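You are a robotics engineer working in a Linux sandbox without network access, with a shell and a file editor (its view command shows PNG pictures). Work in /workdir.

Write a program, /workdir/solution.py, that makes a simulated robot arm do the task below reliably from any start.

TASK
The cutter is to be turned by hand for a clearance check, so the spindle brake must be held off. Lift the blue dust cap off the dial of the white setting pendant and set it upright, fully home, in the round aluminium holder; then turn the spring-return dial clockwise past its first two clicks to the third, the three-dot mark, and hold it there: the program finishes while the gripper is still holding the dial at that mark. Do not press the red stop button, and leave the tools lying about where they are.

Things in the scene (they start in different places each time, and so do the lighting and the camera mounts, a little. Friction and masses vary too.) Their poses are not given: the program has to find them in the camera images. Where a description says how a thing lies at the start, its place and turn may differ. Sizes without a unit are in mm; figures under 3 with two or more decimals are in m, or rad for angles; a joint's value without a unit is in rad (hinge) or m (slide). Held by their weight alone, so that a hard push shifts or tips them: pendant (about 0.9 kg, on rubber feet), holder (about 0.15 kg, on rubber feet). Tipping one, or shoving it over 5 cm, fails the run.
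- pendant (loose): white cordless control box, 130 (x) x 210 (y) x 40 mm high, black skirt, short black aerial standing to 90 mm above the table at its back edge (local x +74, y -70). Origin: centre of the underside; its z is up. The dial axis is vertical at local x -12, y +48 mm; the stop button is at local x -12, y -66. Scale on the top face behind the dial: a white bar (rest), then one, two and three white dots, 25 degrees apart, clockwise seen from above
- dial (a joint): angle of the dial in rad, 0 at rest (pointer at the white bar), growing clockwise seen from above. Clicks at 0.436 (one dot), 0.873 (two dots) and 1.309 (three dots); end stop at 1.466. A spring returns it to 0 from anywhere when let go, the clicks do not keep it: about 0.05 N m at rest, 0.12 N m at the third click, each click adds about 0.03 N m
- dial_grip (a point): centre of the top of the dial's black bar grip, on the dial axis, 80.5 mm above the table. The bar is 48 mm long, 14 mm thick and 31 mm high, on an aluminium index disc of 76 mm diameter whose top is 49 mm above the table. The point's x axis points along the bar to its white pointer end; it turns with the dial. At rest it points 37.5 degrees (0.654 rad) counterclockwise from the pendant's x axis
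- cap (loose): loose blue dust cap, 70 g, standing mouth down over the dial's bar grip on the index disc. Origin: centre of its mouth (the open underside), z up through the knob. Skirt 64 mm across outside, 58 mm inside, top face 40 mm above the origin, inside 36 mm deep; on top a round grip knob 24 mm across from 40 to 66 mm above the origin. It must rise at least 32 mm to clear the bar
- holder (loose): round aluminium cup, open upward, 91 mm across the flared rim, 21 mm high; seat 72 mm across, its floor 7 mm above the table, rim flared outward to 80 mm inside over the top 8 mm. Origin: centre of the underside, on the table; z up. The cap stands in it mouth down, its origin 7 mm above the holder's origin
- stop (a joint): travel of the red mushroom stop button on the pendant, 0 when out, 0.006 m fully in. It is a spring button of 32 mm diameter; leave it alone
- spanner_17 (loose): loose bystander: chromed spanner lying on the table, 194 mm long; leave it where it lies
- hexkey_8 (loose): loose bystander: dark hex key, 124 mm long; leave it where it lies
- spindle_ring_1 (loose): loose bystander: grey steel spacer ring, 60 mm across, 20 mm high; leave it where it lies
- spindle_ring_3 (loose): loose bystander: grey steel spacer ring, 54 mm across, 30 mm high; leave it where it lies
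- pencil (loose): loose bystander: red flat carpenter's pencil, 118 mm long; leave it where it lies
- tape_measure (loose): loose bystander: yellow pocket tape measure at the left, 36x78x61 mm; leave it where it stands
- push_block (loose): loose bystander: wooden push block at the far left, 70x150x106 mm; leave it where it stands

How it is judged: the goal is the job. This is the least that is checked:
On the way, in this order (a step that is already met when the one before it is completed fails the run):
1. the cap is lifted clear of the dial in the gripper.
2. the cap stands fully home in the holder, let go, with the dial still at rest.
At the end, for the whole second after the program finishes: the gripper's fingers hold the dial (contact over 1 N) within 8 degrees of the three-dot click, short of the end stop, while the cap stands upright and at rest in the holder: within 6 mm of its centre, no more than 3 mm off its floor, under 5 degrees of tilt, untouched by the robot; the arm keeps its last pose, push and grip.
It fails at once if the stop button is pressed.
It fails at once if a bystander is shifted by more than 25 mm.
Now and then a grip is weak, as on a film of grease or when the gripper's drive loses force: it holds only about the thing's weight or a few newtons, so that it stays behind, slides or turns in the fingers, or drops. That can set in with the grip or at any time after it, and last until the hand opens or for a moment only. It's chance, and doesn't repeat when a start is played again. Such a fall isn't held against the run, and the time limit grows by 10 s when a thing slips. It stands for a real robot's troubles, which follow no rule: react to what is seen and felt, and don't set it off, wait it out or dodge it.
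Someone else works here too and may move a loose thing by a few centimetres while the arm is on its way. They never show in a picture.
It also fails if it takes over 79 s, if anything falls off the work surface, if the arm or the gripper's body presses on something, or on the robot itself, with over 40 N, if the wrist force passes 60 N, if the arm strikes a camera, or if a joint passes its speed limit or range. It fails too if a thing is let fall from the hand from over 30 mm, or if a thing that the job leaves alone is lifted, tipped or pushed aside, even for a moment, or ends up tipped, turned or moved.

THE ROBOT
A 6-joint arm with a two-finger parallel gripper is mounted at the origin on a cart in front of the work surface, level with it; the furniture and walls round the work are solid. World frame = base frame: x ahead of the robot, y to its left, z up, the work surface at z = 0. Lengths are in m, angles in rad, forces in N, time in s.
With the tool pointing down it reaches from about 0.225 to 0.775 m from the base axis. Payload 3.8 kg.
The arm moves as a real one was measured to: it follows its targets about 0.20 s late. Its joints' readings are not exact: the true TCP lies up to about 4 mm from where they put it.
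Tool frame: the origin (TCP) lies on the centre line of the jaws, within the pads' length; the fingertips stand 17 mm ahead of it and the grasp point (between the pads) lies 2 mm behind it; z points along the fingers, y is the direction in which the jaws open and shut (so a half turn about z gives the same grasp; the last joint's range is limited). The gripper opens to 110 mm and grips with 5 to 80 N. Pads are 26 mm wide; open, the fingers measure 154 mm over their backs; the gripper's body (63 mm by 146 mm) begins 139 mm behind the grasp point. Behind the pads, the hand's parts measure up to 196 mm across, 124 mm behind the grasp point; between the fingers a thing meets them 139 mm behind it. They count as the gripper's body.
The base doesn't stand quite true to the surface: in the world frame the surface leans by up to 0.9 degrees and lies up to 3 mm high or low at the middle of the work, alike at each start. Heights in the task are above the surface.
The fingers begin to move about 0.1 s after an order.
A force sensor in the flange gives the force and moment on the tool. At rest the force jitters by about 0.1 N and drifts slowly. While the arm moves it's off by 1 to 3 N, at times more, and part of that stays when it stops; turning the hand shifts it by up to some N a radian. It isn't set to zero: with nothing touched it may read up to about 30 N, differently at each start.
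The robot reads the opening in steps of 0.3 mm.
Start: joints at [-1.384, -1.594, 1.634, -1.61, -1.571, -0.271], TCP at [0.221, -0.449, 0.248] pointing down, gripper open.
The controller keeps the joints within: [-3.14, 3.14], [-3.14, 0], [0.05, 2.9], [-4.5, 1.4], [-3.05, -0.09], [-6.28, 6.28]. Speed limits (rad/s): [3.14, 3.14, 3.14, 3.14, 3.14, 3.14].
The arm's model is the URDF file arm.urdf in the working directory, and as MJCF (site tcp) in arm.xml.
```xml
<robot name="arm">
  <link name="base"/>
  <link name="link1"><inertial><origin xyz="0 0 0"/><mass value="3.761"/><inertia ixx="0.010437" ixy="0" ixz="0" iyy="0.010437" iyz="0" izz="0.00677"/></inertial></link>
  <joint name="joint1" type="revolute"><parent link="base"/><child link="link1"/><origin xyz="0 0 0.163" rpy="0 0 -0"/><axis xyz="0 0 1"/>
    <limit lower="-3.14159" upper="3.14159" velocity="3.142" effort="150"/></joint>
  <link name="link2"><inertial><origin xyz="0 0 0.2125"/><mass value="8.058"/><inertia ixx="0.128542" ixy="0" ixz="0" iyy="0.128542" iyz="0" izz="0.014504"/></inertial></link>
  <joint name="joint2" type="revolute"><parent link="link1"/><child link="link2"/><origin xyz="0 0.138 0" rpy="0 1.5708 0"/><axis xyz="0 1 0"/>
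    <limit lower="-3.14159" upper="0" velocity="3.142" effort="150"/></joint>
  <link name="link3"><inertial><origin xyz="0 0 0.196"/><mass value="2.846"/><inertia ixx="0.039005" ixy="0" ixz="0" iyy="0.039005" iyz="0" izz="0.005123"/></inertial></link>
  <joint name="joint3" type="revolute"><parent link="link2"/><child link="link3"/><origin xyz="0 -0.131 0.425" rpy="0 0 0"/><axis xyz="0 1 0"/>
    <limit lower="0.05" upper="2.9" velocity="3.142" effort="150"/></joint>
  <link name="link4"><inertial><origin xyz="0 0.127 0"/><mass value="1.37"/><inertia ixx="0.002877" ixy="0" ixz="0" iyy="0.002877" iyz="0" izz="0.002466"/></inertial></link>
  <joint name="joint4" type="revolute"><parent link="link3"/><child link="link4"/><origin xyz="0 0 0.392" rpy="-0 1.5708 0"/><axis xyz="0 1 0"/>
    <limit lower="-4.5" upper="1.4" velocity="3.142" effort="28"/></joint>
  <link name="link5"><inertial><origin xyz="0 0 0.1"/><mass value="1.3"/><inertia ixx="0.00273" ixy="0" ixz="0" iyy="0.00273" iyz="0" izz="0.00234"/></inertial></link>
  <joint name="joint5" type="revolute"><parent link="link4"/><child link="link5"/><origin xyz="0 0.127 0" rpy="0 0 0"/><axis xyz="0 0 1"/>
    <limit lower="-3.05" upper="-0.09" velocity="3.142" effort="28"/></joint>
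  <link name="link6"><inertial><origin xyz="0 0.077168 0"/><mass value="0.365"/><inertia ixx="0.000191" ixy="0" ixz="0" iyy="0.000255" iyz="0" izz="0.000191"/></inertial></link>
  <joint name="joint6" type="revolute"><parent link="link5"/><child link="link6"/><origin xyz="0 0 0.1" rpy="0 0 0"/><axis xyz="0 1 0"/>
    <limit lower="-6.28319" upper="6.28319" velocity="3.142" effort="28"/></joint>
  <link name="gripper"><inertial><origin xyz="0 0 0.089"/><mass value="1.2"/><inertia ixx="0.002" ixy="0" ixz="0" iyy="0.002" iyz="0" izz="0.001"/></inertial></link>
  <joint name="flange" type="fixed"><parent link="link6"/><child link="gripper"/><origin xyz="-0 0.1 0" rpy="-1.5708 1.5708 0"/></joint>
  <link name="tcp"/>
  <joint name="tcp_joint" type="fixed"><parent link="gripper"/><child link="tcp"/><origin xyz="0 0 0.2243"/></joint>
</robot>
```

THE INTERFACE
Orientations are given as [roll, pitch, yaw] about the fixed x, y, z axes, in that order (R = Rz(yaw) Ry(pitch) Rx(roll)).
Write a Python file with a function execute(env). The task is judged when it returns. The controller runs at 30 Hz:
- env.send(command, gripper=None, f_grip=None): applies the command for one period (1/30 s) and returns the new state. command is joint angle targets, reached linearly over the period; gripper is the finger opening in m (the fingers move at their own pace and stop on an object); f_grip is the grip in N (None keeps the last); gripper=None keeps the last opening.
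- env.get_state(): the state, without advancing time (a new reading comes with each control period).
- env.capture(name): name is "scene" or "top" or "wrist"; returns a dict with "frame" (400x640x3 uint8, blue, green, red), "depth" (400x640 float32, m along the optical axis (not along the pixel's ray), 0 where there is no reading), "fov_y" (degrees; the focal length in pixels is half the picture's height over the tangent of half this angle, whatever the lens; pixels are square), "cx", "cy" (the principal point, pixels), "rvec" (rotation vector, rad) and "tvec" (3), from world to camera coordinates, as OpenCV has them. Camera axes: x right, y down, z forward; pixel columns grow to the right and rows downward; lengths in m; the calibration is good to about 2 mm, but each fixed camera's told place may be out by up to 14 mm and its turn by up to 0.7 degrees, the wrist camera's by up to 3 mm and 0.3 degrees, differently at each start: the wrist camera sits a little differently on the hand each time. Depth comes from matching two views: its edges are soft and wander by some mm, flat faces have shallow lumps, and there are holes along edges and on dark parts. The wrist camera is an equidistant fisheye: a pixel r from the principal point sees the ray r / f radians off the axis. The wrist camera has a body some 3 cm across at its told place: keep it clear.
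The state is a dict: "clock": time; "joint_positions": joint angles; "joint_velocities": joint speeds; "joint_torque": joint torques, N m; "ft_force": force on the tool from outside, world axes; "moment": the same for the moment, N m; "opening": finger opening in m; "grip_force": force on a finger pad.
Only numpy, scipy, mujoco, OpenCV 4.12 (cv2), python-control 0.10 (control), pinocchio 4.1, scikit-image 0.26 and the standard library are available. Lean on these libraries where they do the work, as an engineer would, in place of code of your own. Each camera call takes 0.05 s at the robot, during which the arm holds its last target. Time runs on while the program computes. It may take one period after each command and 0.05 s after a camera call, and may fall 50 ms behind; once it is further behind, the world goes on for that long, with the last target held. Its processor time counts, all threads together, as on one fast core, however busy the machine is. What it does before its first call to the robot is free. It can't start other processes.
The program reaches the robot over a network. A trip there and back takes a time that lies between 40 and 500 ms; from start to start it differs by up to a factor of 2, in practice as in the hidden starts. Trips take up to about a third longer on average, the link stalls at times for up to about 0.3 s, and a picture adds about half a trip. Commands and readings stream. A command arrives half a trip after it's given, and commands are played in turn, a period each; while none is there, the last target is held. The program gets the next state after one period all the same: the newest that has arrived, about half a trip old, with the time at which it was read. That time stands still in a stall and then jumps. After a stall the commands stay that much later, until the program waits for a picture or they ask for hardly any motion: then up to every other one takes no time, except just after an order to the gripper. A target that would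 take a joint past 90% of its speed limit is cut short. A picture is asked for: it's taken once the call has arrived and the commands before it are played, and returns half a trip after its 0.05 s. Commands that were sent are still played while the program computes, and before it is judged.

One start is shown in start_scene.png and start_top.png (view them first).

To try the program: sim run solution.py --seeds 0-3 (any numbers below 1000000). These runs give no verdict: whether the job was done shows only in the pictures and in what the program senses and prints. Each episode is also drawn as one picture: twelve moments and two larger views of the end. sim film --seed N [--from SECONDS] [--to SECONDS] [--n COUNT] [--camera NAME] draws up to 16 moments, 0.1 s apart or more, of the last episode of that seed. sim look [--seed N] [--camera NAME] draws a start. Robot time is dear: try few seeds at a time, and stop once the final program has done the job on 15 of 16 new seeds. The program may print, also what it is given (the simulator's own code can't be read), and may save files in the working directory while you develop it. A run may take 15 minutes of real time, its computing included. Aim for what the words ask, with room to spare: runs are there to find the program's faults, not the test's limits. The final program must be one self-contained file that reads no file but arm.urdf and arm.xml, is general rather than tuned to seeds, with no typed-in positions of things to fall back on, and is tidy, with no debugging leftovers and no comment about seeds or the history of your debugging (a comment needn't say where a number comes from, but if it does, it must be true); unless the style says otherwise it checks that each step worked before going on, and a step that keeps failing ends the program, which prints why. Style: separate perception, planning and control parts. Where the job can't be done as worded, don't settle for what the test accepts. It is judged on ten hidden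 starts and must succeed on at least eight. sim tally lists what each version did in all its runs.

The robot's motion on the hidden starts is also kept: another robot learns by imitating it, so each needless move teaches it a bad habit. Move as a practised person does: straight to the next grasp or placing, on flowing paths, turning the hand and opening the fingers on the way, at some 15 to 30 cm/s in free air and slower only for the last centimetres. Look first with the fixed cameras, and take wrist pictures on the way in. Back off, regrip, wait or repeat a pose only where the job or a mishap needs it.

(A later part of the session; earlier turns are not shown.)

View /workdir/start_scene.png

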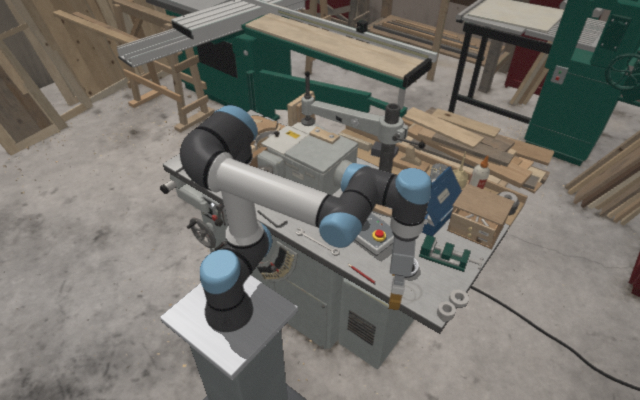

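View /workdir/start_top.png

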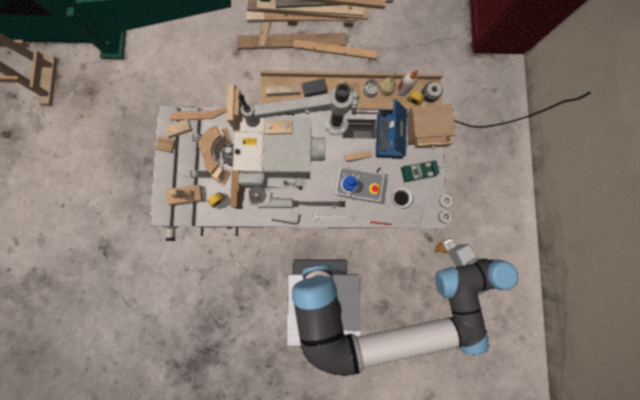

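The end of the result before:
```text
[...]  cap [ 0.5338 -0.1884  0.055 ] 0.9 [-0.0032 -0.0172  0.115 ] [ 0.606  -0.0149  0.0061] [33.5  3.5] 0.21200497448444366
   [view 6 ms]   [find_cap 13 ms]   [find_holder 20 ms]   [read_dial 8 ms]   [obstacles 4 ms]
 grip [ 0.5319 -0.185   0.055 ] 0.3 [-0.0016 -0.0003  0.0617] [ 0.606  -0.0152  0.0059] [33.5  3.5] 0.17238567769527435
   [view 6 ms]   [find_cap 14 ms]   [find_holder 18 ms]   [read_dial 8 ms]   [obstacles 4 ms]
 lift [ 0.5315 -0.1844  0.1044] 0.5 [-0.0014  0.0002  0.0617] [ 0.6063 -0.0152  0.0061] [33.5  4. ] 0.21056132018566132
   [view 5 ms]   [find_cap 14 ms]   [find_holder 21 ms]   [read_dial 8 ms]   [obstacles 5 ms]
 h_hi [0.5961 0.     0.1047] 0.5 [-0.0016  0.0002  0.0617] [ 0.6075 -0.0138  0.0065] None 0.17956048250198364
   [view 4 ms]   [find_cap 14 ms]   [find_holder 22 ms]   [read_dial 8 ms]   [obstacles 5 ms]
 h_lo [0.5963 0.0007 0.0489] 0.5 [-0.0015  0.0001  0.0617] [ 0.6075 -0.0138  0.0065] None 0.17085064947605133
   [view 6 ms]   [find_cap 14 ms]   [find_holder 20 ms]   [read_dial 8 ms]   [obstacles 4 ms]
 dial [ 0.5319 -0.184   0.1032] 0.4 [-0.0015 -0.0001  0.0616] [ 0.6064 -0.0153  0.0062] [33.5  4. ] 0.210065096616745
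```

```bash
cd /workdir; cat > dev/rec_tail.py <<'E'

# ---- development recorder
import pickle, os, glob
_execute = execute
class Rec:
    def __init__(s, env): s.env=env; s.log=[]; s.caps=[]
    def get_state(s): return s.env.get_state()
    def send(s,q,g=None,f=None):
        st=s.env.send(q,g,f); s.log.append((q,g,f,st)); return st
    def capture(s,n):
        c=s.env.capture(n); s.caps.append((len(s.log),n,c,s.env.get_state())); return c
def execute(env):
    r=Rec(env)
    try:
        _execute(r)
        for i in range(EXTRA): r.send(r.log[-1][0])
    finally:
        name='dev/data/run_%s_%s.pkl'%(TAG,abs(hash(tuple(np.round(r.caps[0][2]['tvec'],5))))%100000)
        pickle.dump((r.log,r.caps),open(name,'wb')); print(name)
E
cat > dev/go.sh <<'E'
#!/bin/bash
# go.sh tag seeds [extra file]
cd /workdir; (cat solution.py; echo "TAG='$1'; EXTRA=0"; [ -n "$3" ] && cat $3; cat dev/rec_tail.py) > dev/rec.py; sim run dev/rec.py --seeds $2
E
chmod +x dev/go.sh; dev/go.sh a 1-2
```

```text
seed 1: stopped at 9.87 s: the program stopped with an error, or used up its computing time (9.87 s, 0.06 s of it while the program computed)
  peaks (forces smoothed over 0.04 s; joint_speed as a share of its limit): {'wrist_N': 1.77, 'joint_speed': 0.22}
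  printed:
    Traceback (most recent call last):
      File "/workdir/dev/rec.py", line 851, in execute
        _execute(r)
        ~~~~~~~~^^^
      File "/workdir/dev/rec.py", line 833, in execute
        Job(env).run()
        ~~~~~~~~~~~~^^
      File "/workdir/dev/rec.py", line 637, in run
        self.retry("hold the dial at the three-dot mark", self.set_dial)
        ~~~~~~~~~~^^^^^^^^^^^^^^^^^^^^^^^^^^^^^^^^^^^^^^^^^^^^^^^^^^^^^^
      File "/workdir/dev/rec.py", line 642, in retry
        problem = step()
      File "/workdir/dev/rec.py", line 785, in set_dial
        problem = self.grasp_dial() or self.turn_dial()
                  ~~~~~~~~~~~~~~~^^
      File "/workdir/dev/rec.py", line 794, in grasp_dial
        dial = (find_dial(self.look(), self.dial, self.SEARCH)
                ~~~~~~~~~^^^^^^^^^^^^^^^^^^^^^^^^^^^^^^^^^^^^^
      File "/workdir/dev/rec.py", line 353, in find_dial
        middle, sides, _ = cv2.minAreaRect(np.float32(bar[:, :2]))
                           ~~~~~~~~~~~~~~~^^^^^^^^^^^^^^^^^^^^^^^^
    cv2.error: OpenCV(4.12.0) /io/opencv/modules/imgproc/src/convhull.cpp:143: error: (-215:Assertion failed) total >= 0 && (depth == CV_32F || depth == CV_32S) in function 'convexHull'
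    
    dev/data/run_a_7010.pkl
seed 2: stopped at 11.58 s: the program stopped with an error, or used up its computing time (11.58 s)
  peaks (forces smoothed over 0.04 s; joint_speed as a share of its limit): {'wrist_N': 1.66, 'joint_speed': 0.19}; upsets: ['holder was moved 19 mm at 6.4 s']
  printed:
    Traceback (most recent call last):
      File "/workdir/dev/rec.py", line 851, in execute
        _execute(r)
        ~~~~~~~~^^^
      File "/workdir/dev/rec.py", line 833, in execute
        Job(env).run()
        ~~~~~~~~~~~~^^
      File "/workdir/dev/rec.py", line 637, in run
        self.retry("hold the dial at the three-dot mark", self.set_dial)
        ~~~~~~~~~~^^^^^^^^^^^^^^^^^^^^^^^^^^^^^^^^^^^^^^^^^^^^^^^^^^^^^^
      File "/workdir/dev/rec.py", line 642, in retry
        problem = step()
      File "/workdir/dev/rec.py", line 785, in set_dial
        problem = self.grasp_dial() or self.turn_dial()
                  ~~~~~~~~~~~~~~~^^
      File "/workdir/dev/rec.py", line 794, in grasp_dial
        dial = (find_dial(self.look(), self.dial, self.SEARCH)
                ~~~~~~~~~^^^^^^^^^^^^^^^^^^^^^^^^^^^^^^^^^^^^^
      File "/workdir/dev/rec.py", line 353, in find_dial
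        middle, sides, _ = cv2.minAreaRect(np.float32(bar[:, :2]))
                           ~~~~~~~~~~~~~~~^^^^^^^^^^^^^^^^^^^^^^^^
    cv2.error: OpenCV(4.12.0) /io/opencv/modules/imgproc/src/convhull.cpp:143: error: (-215:Assertion failed) total >= 0 && (depth == CV_32F || depth == CV_32S) in function 'convexHull'
    
    dev/data/run_a_10324.pkl
seed 1 drawn, picture: /workdir/pics/film_4_1.png
seed 2 drawn, picture: /workdir/pics/film_4_2.png
2 run
```

```bash
cd /workdir; wc -l solution.py; sed -i 's/cv2.minAreaRect(np.float32(bar\[:, :2\]))/cv2.minAreaRect(np.ascontiguousarray(bar[:, :2], np.float32))/' solution.py
cat > dev/off.py <<'E'
import sys,time,pickle,glob;sys.path.insert(0,'.')
from solution import *
np.set_printoptions(precision=1,suppress=True,linewidth=170)
def load(fn):
    log,caps=pickle.load(open(fn,'rb'));arm=Arm()
    c=caps[0][2];v=View(c,told_camera_pose(c));d=spot_pendant(v);h=spot_holder(v)
    W=[x for x in caps if x[1]=='wrist']
    cam=WristCamera(W[0][2],arm.forward(W[0][3]['joint_positions']),W[0][3]['opening'])
    return log,W,arm,cam,d,h
if __name__=='__main__':
  for fn in sys.argv[1:]:
    log,W,arm,cam,d,h=load(fn)
    print(fn,'top',d.p*1e3,np.degrees(d.rest).round(1),h*1e3,'mount',cam.told_mount.p*1e3,(cam.mount.p-cam.told_mount.p)*1e3)
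    cap=Pose(d.p,Rotation.identity());ims=[]
    for j,(i,n,c,s) in enumerate(W):
        v=cam.view(c);k=find_cap(v,cap,1);hh=find_holder(v,h,.08)
        if hh is not None:h=hh
        if j==1: d=read_dial(v,k.p) or d
        fd=find_dial(v,d,.08) if j>1 else None
        d=fd or d; dd=read_dial(v,d.p)
        print(' %.1f'%s['clock'],'op %.1f'%(s['opening']*1e3),'cap',k and (k.p*1e3,float(np.degrees(k.tilt).round(1)),v.hand.local(k.p)*1e3),'H',hh is not None and hh*1e3,'bar',fd and fd.p*1e3,dd and np.degrees([dd.rest,dd.angle]))
        ims.append(c['frame'])
    while len(ims)%3: ims.append(ims[0]*0)
    cv2.imwrite('/tmp/w.png',np.vstack([np.hstack(ims[i:i+3]) for i in range(0,len(ims),3)]))
E
python dev/off.py dev/data/run_a_* | sed 's/array//g'
```

View /tmp/w.png

```text
835 solution.py
dev/data/run_a_10324.pkl top [ 551.6 -103.7   49. ] 18.2 [ 433. -435.    0.] mount [ -71.7   21.3 -204.1] [-4.6 -0.8  0. ]
 0.6 op 110.5 cap (([ 545.3, -109.9,   51.2]), 1.1, ([160.4, 440.5, 196.9])) H [ 423.4 -439.1    3.9] bar None None
 3.0 op 51.8 cap (([ 547.4, -108.8,   53.3]), 0.6, ([-10.9,   5.6, 117.6])) H False bar None [18.5  0. ]
 7.0 op 21.1 cap (([ 427.3, -429. ,  108.9]), 0.8, ([-0.3, -0.5, 63.1])) H [ 442.  -446.5    4.7] bar [ 545.4 -110.8   51.2] [21.5  0. ]
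 9.0 op 51.5 cap (([ 442.4, -446.2,   11.2]), 1.2, ([-0.9, -0.3, 63.5])) H [ 441.1 -446.7    4. ] bar None [149. 125.]
 11.5 op 51.8 cap None H False bar [ 548.5 -107.6   52.8] [16.5 -1. ]
dev/data/run_a_7010.pkl top [ 519.6 -168.7   49. ] 39.4 [593.   1.   0.] mount [ -71.7   21.3 -204.1] [-3.6 -3.3  0. ]
 0.5 op 110.5 cap (([ 530.7, -189. ,   54.8]), 0.9, ([ 95.9, 392.5, 193.3])) H False bar None None
 2.8 op 51.8 cap (([ 533.4, -188.9,   54.9]), 0.6, ([-12.4,  -0.8, 119.8])) H [605.8 -14.6   5.9] bar None [40.  -0.5]
 6.0 op 21.1 cap (([600.8, -25.7, 110.7]), 0.5, ([-0.4,  0.1, 63.3])) H [607.  -13.7   6.3] bar None None
 8.0 op 51.8 cap (([607.9, -14.3,  12.9]), 0.8, ([-0.7, -1. , 63.7])) H [606.9 -14.3   5.9] bar None None
 9.8 op 51.8 cap (([606.3, -13.7,  12.6]), 0.8, ([-158.3,   81. ,  120.3])) H [605.8 -13.9   5.5] bar [ 534.6 -186.5   54.5] [37.  -1.5]
```

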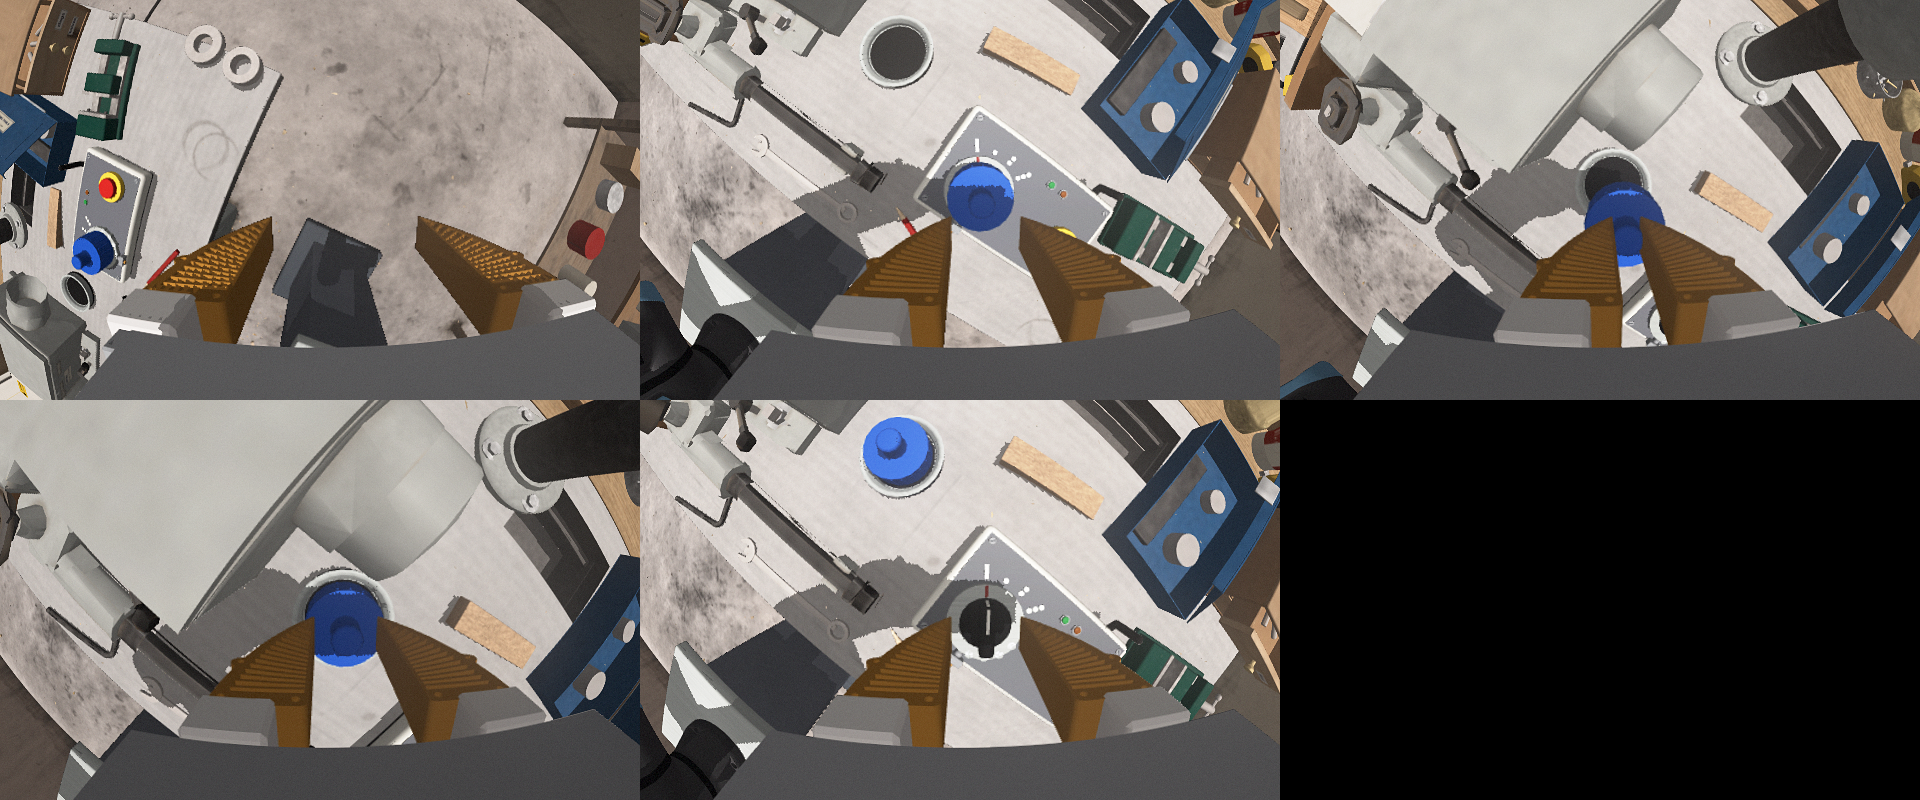

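```bash
cd /workdir; cat > dev/an4.py <<'E'
import sys;sys.path.insert(0,'dev')
from off import *
def plot(Q,col,a,b,ra,rb,sc=6000):
    im=np.full((int((rb[1]-rb[0])*sc),int((ra[1]-ra[0])*sc),3),(200,255,255),np.uint8)
    for g in np.arange(-.2,.2,.01):
        cc=(0,0,255) if abs(g)<1e-6 else (220,200,200)
        cv2.line(im,(int(round((g-ra[0])*sc)),0),(int(round((g-ra[0])*sc)),2000),cc);cv2.line(im,(0,int(round((g-rb[0])*sc))),(2000,int(round((g-rb[0])*sc))),cc)
    for q,c in zip(Q,col): cv2.circle(im,(int((q[a]-ra[0])*sc),int((q[b]-rb[0])*sc)),2,tuple(int(i) for i in c),-1)
    return im[::-1]
rows=[]
for fn in sorted(glob.glob('dev/data/run_a*')):
    log,W,arm,cam,d,h=load(fn);v=cam.view(W[4][2]);d=find_dial(v,d,.08)
    L=Pose(d.p,about_z(d.rest)).local(v.points);k=(abs(L[:,:2]).max(1)<.05)&(L[:,2]<.04);L=L[k]
    col=cv2.applyColorMap(np.uint8(np.clip((L[:,2]+.012)/.05,0,1)*255)[:,None],cv2.COLORMAP_TURBO)[:,0]
    rows.append(np.hstack([plot(L,col,0,1,(-.05,.05),(-.05,.05)),plot(L,col,0,2,(-.05,.05),(-.05,.05)),plot(L,col,1,2,(-.05,.05),(-.05,.05))]))
cv2.imwrite('/tmp/a.png',np.vstack(rows))
E
python dev/an4.py
```

View /tmp/a.png

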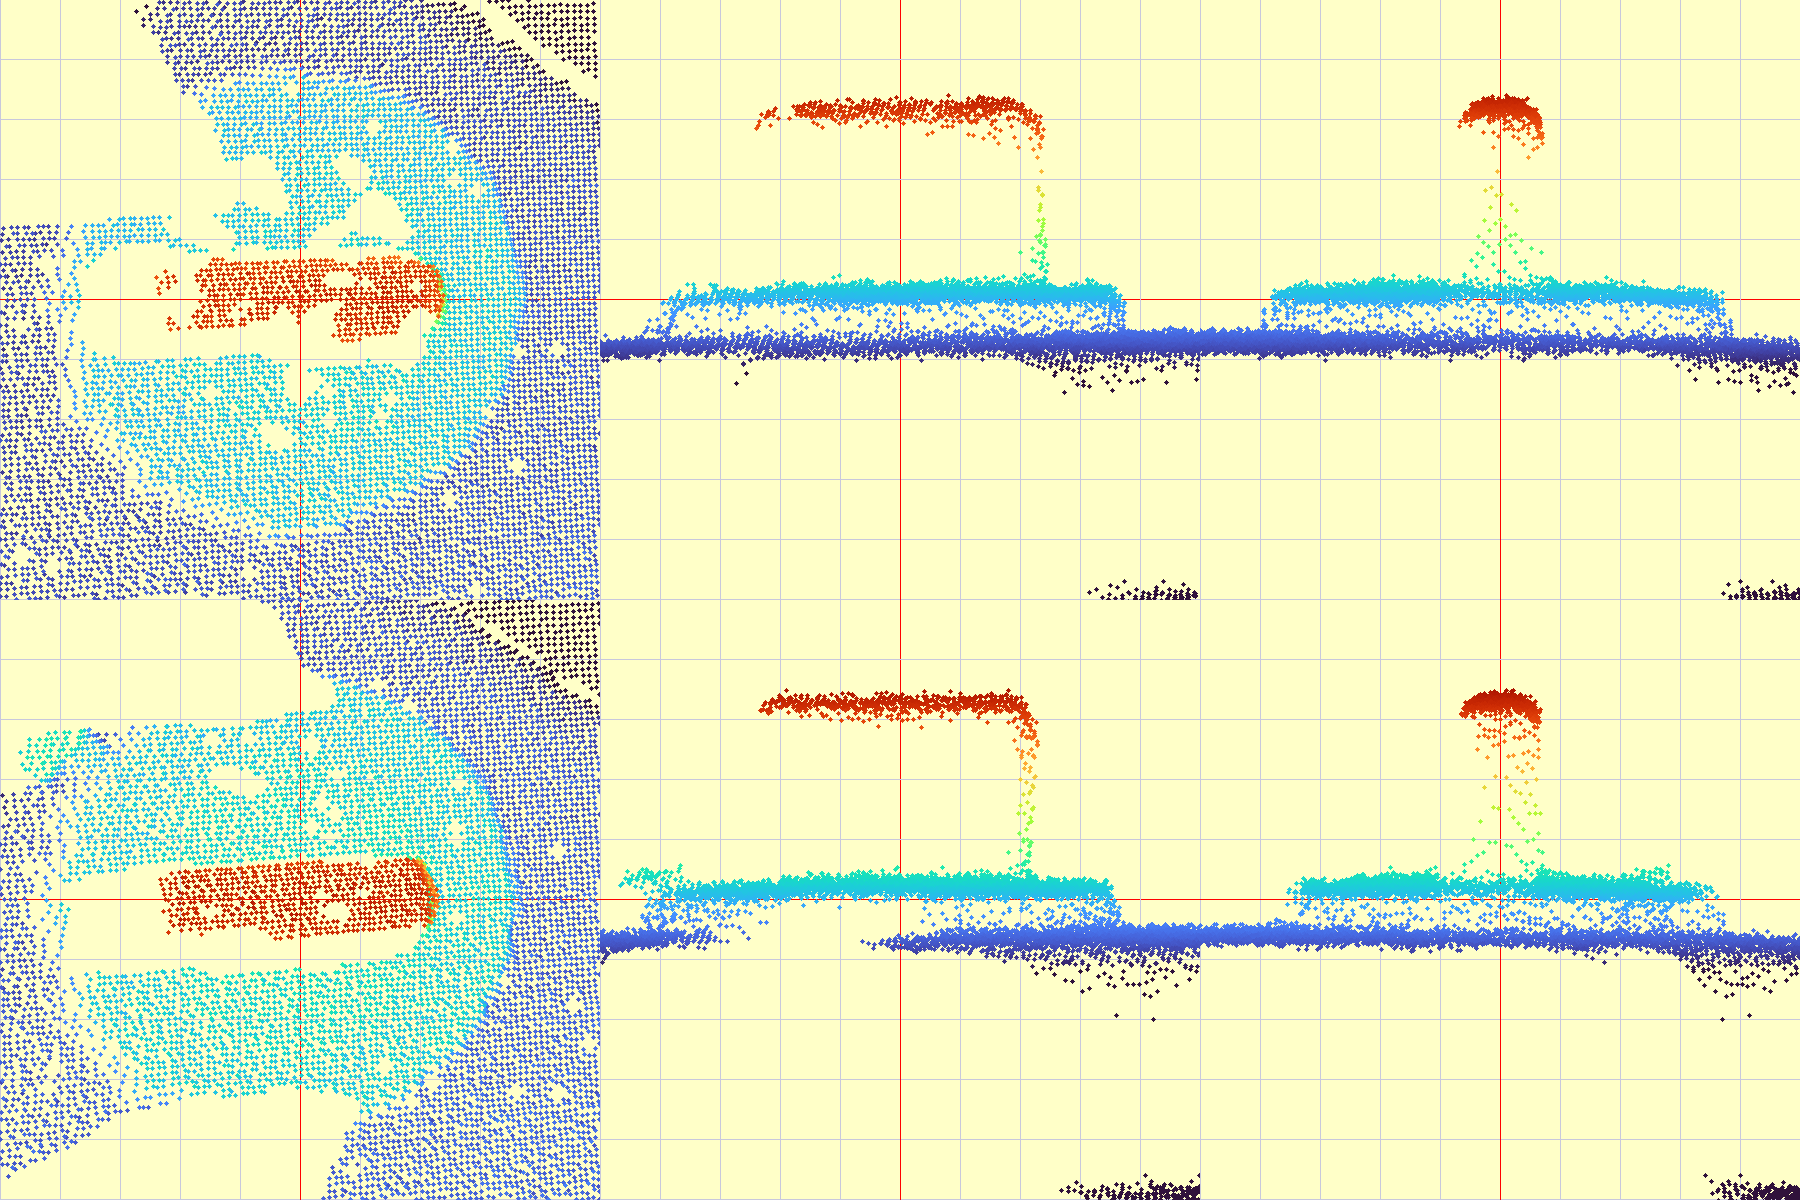

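```bash
cd /workdir; python - <<'E'
s=open('solution.py').read()
a=s.index('def find_holder(');b=s.index('def is_seated(')
new='''def best_match(points, centre, half_width, template):
    """Where, seen from above, points best match a round template, and the area that matches.
    The template's rows are (height, inner radius, outer radius, weight)."""
    cell = 0.002
    cells = ((points[:, :2] - centre[:2] + half_width) / cell).astype(int)
    size = int(2 * half_width / cell) + 2
    radius = np.hypot(*np.mgrid[-27:28, -27:28]) * cell
    score = np.zeros((size, size), np.float32)
    for height, inner, outer, weight in template:
        grid = np.zeros_like(score)
        grid[tuple(cells[abs(points[:, 2] - centre[2] - height) < 0.0035].T)] = weight
        ring = np.float32((radius >= inner) & (radius < outer))
        score += cv2.filter2D(grid, -1, ring, borderType=cv2.BORDER_CONSTANT)
    best = np.array(np.unravel_index(score.argmax(), score.shape))
    return centre + [*((best + 0.5) * cell - half_width), 0], score.max() * cell ** 2


def find_holder(view, expected, within):
    """The holder's origin, if enough of it shows within some distance of a place."""
    half_width = within + 0.05
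    points = view.around(expected, half_width)
    low = points[abs(points[:, 2] - expected[2]) < 0.015, 2]
    if len(low) < 200:
        return None
    rim = HOLDER_HEIGHT - 0.001
    guess, area = best_match(points, np.array([*expected[:2], commonest(low)]), half_width,
                             [(rim, 0.038, 0.046, 1), (rim, 0, 0.035, -1), (rim, 0.048, 0.054, -1),
                              (HOLDER_FLOOR, 0, 0.036, 0.2), (0, 0, 0.042, -1)])
    if area < 4e-4:
        return None
    height = points[:, 2] - guess[2]
    points = points[(level_distance(points, guess) < 0.048) & (height > 0.004) & (height < 0.025)]
    holder, agreement = fit_profile(thinned(points, 900), HOLDER_PROFILE,
                                    Pose(guess, Rotation.identity()), False)
    return holder.p if agreement > 0.6 else None


def rings(centre, radii, angles):
    """A level polar grid: a row for each radius, a column for each angle."""
    outward = np.c_[np.cos(angles), np.sin(angles), np.zeros_like(angles)]
    return centre + radii[:, None, None] * outward


def fit_hub(view, guess):
    """The dial's axis, from the edge of the black hub on its aluminium disc."""
    radii, angles = np.arange(0.018, 0.037, 0.0005), np.radians(np.arange(0, 360, 2))
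    grid = rings(guess, radii, angles)
    colours = view.sample(grid)
    light = colours.min(axis=2)
    rise = ndimage.gaussian_filter1d(light, 1.5, axis=0, order=1)
    edge = rise.argmax(axis=0), np.arange(len(angles))
    inside = light[np.maximum(edge[0] - 4, 0), edge[1]]
    outside = colours[np.minimum(edge[0] + 4, len(radii) - 1), edge[1]]
    grey = outside.min(axis=1) > 0.7 * outside.max(axis=1)
    edge = grid[edge][grey & (outside.min(axis=1) > 2 * inside + 5)]
    if len(edge) < 30:
        return None
    fit = least_squares(lambda shift: 1000 * (level_distance(edge, guess + [*shift, 0]) - HUB_RADIUS),
                        np.zeros(2), loss="cauchy", f_scale=0.5, x_scale=0.01)
    return guess + [*fit.x, 0] if np.sum(abs(fit.fun) < 1.0) >= 30 else None


def read_dial(view, centre):
    """The dial at a known centre, read from its red index line and the white scale."""
    angles = np.radians(np.arange(0, 360, 0.5))
    face = centre + (PENDANT_HEIGHT - DISC_HEIGHT) * UP
    grid = rings(face, np.arange(0.041, 0.061, 0.001), angles)
    white = view.sample(grid).min(axis=2)
    ground = ndimage.grey_opening(white, size=(1, 31), mode="wrap")
    marks = np.minimum((white - ground) / (ground + 20), 0.5)
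    spots = [face + about_z(-click * CLICK).apply([radius, 0, 0])
             for click, radii in enumerate(SCALE_MARKS) for radius in radii]
    pattern = sum(np.exp(-(level_distance(grid, spot) / 0.003) ** 2) for spot in spots)
    match = np.fft.irfft(np.fft.rfft(marks) * np.fft.rfft(pattern).conj()).sum(axis=0) / pattern.sum()

    blue, green, red = view.sample(rings(centre, np.arange(0.028, 0.036, 0.001), angles)).T
    redness = np.maximum(red - green - 2 * abs(green - blue), 0) / (red + 20)
    line = ndimage.gaussian_filter1d(redness.mean(axis=1), 4, mode="wrap")
    if match.max() < 0.1 or line.max() < 0.08:
        return None
    rest = angles[match.argmax()]
    return Dial(centre, wrap(rest), wrap(rest - angles[line.argmax()]))


def find_dial(view, expected, within):
    """The uncovered dial, if enough of it shows within some distance of a place."""
    half_width, face = within + 0.05, PENDANT_HEIGHT - DISC_HEIGHT
    points = view.around(expected, half_width)
    near_face = points[abs(points[:, 2] - expected[2] - face) < 0.008, 2]
    if len(near_face) < 200:
        return None
    guess, area = best_match(points, np.array([*expected[:2], commonest(near_face) - face]), half_width,
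                             [(0, 0, DISC_RADIUS, 1), (0, DISC_RADIUS + 0.002, 0.05, -1),
                              (face, 0, DISC_RADIUS - 0.001, -2),
                              (BAR_HEIGHT - DISC_HEIGHT, 0, BAR_LENGTH / 2, 1)])
    centre = fit_hub(view, guess) if area > 8e-4 else None
    return None if centre is None else read_dial(view, centre)


'''
s=s[:a]+new+s[b:]
s=s.replace('''BAR_LENGTH, BAR_THICKNESS = 0.048, 0.014
''','''BAR_LENGTH, BAR_THICKNESS = 0.048, 0.014
DISC_RADIUS, HUB_RADIUS = 0.038, 0.027
SCALE_MARKS = [(0.043, 0.047, 0.051), (0.044,), (0.044, 0.051), (0.044, 0.051, 0.058)]  # radii
''')
s=s.replace("find_dial(self.look(), self.dial, self.SEARCH)","find_dial(self.look(), self.dial.p, self.SEARCH)").replace("self.look_around(self.dial.p), self.dial, 2","self.look_around(self.dial.p), self.dial.p, 2")
s=s.replace("dial = read_dial(self.look(), self.dial.p)","view = self.look()\n            dial = find_dial(view, self.dial.p, 0.01) or read_dial(view, self.dial.p)")
open('solution.py','w').write(s)
E
sed -i 's/find_dial(v,d,/find_dial(v,d.p,/' dev/off.py dev/an4.py
cat > dev/an5.py <<'E'
import sys;sys.path.insert(0,'dev')
from off import *
rows=[]
for fn in sys.argv[1:]:
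    log,W,arm,cam,d,h=load(fn)
    for w in W[4:6]:
        v=cam.view(w[2]);dd=find_dial(v,d.p,.08);print(dd)
        if dd is None: continue
        im=v.sample(rings(dd.p,np.arange(.01,.065,.00025),dd.rest+np.radians(np.arange(-180,180,.25)))).astype(np.uint8)
        im[int((HUB_RADIUS-.01)/.00025+.5),::6]=(0,255,0);im[112,::6]=(0,255,0);im[::6,720]=(0,255,0);im[::6,420]=(0,255,0)
        rows.append(im)
cv2.imwrite('/tmp/a.png',np.vstack(rows))
E
python dev/an5.py dev/data/run_a*
```

View /tmp/a.png

```text
Dial(p=array([ 0.5, -0.1,  0.1]), rest=np.float64(0.32288591161895086), angle=np.float64(0.02617993877991509))
Dial(p=array([ 0.5, -0.2,  0.1]), rest=np.float64(0.715584993317675), angle=np.float64(-0.03490658503988664))
```

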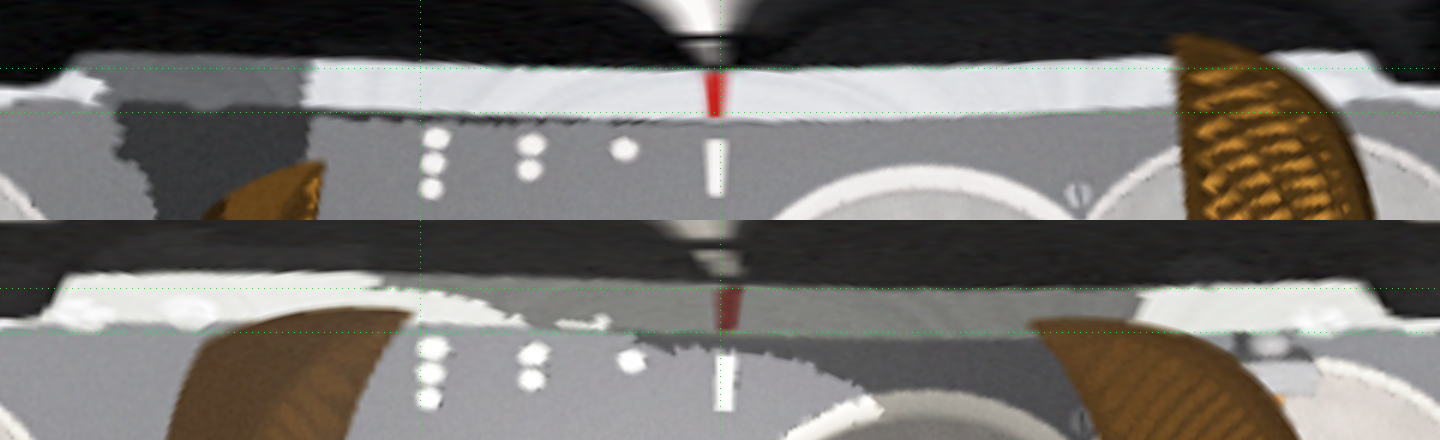

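```bash
cd /workdir; sed -i 's/HUB_RADIUS = 0.038, 0.027/HUB_RADIUS = 0.038, 0.025/; s/np.arange(0.018, 0.037, 0.0005)/np.arange(0.016, 0.035, 0.0005)/' solution.py; python dev/an5.py dev/data/run_a*;python dev/off.py dev/data/run_a_* | sed 's/array//g'
```

View /tmp/a.png

```text
Dial(p=array([ 0.5, -0.1,  0.1]), rest=np.float64(0.2967059728390362), angle=np.float64(0.0))
Dial(p=array([ 0.5, -0.2,  0.1]), rest=np.float64(0.6806784082777884), angle=np.float64(-0.008726646259971549))
dev/data/run_a_10324.pkl top [ 551.6 -103.7   49. ] 18.2 [ 433. -435.    0.] mount [ -71.7   21.3 -204.1] [-4.6 -0.8  0. ]
 0.6 op 110.5 cap (([ 545.3, -109.9,   51.2]), 1.1, ([160.4, 440.5, 196.9])) H [ 423.4 -439.1    3.9] bar None None
 3.0 op 51.8 cap (([ 547.4, -108.8,   53.3]), 0.6, ([-10.9,   5.6, 117.6])) H False bar None [18.5  0. ]
 7.0 op 21.1 cap (([ 427.3, -429. ,  108.9]), 0.8, ([-0.3, -0.5, 63.1])) H [ 442.  -446.5    4.7] bar [ 546.2 -109.7   53.1] [18.5  1. ]
 9.0 op 51.5 cap (([ 442.4, -446.2,   11.2]), 1.2, ([-0.9, -0.3, 63.5])) H [ 441.1 -446.7    4. ] bar [ 546.2 -109.7   52.9] [149.  130.5]
 11.5 op 51.8 cap None H False bar [ 547.9 -107.4   54.3] [17.  0.]
dev/data/run_a_7010.pkl top [ 519.6 -168.7   49. ] 39.4 [593.   1.   0.] mount [ -71.7   21.3 -204.1] [-3.6 -3.3  0. ]
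 0.5 op 110.5 cap (([ 530.7, -189. ,   54.8]), 0.9, ([ 95.9, 392.5, 193.3])) H False bar None None
 2.8 op 51.8 cap (([ 533.4, -188.9,   54.9]), 0.6, ([-12.4,  -0.8, 119.8])) H [605.8 -14.6   5.9] bar None [40.  -0.5]
 6.0 op 21.1 cap (([600.8, -25.7, 110.7]), 0.5, ([-0.4,  0.1, 63.3])) H [607.  -13.7   6.3] bar None None
 8.0 op 51.8 cap (([607.9, -14.3,  12.9]), 0.8, ([-0.7, -1. , 63.7])) H [606.9 -14.3   5.9] bar None None
 9.8 op 51.8 cap (([606.3, -13.7,  12.6]), 0.8, ([-158.3,   81. ,  120.3])) H [605.8 -13.9   5.5] bar [ 533.6 -187.7   56. ] [39.  -0.5]
```

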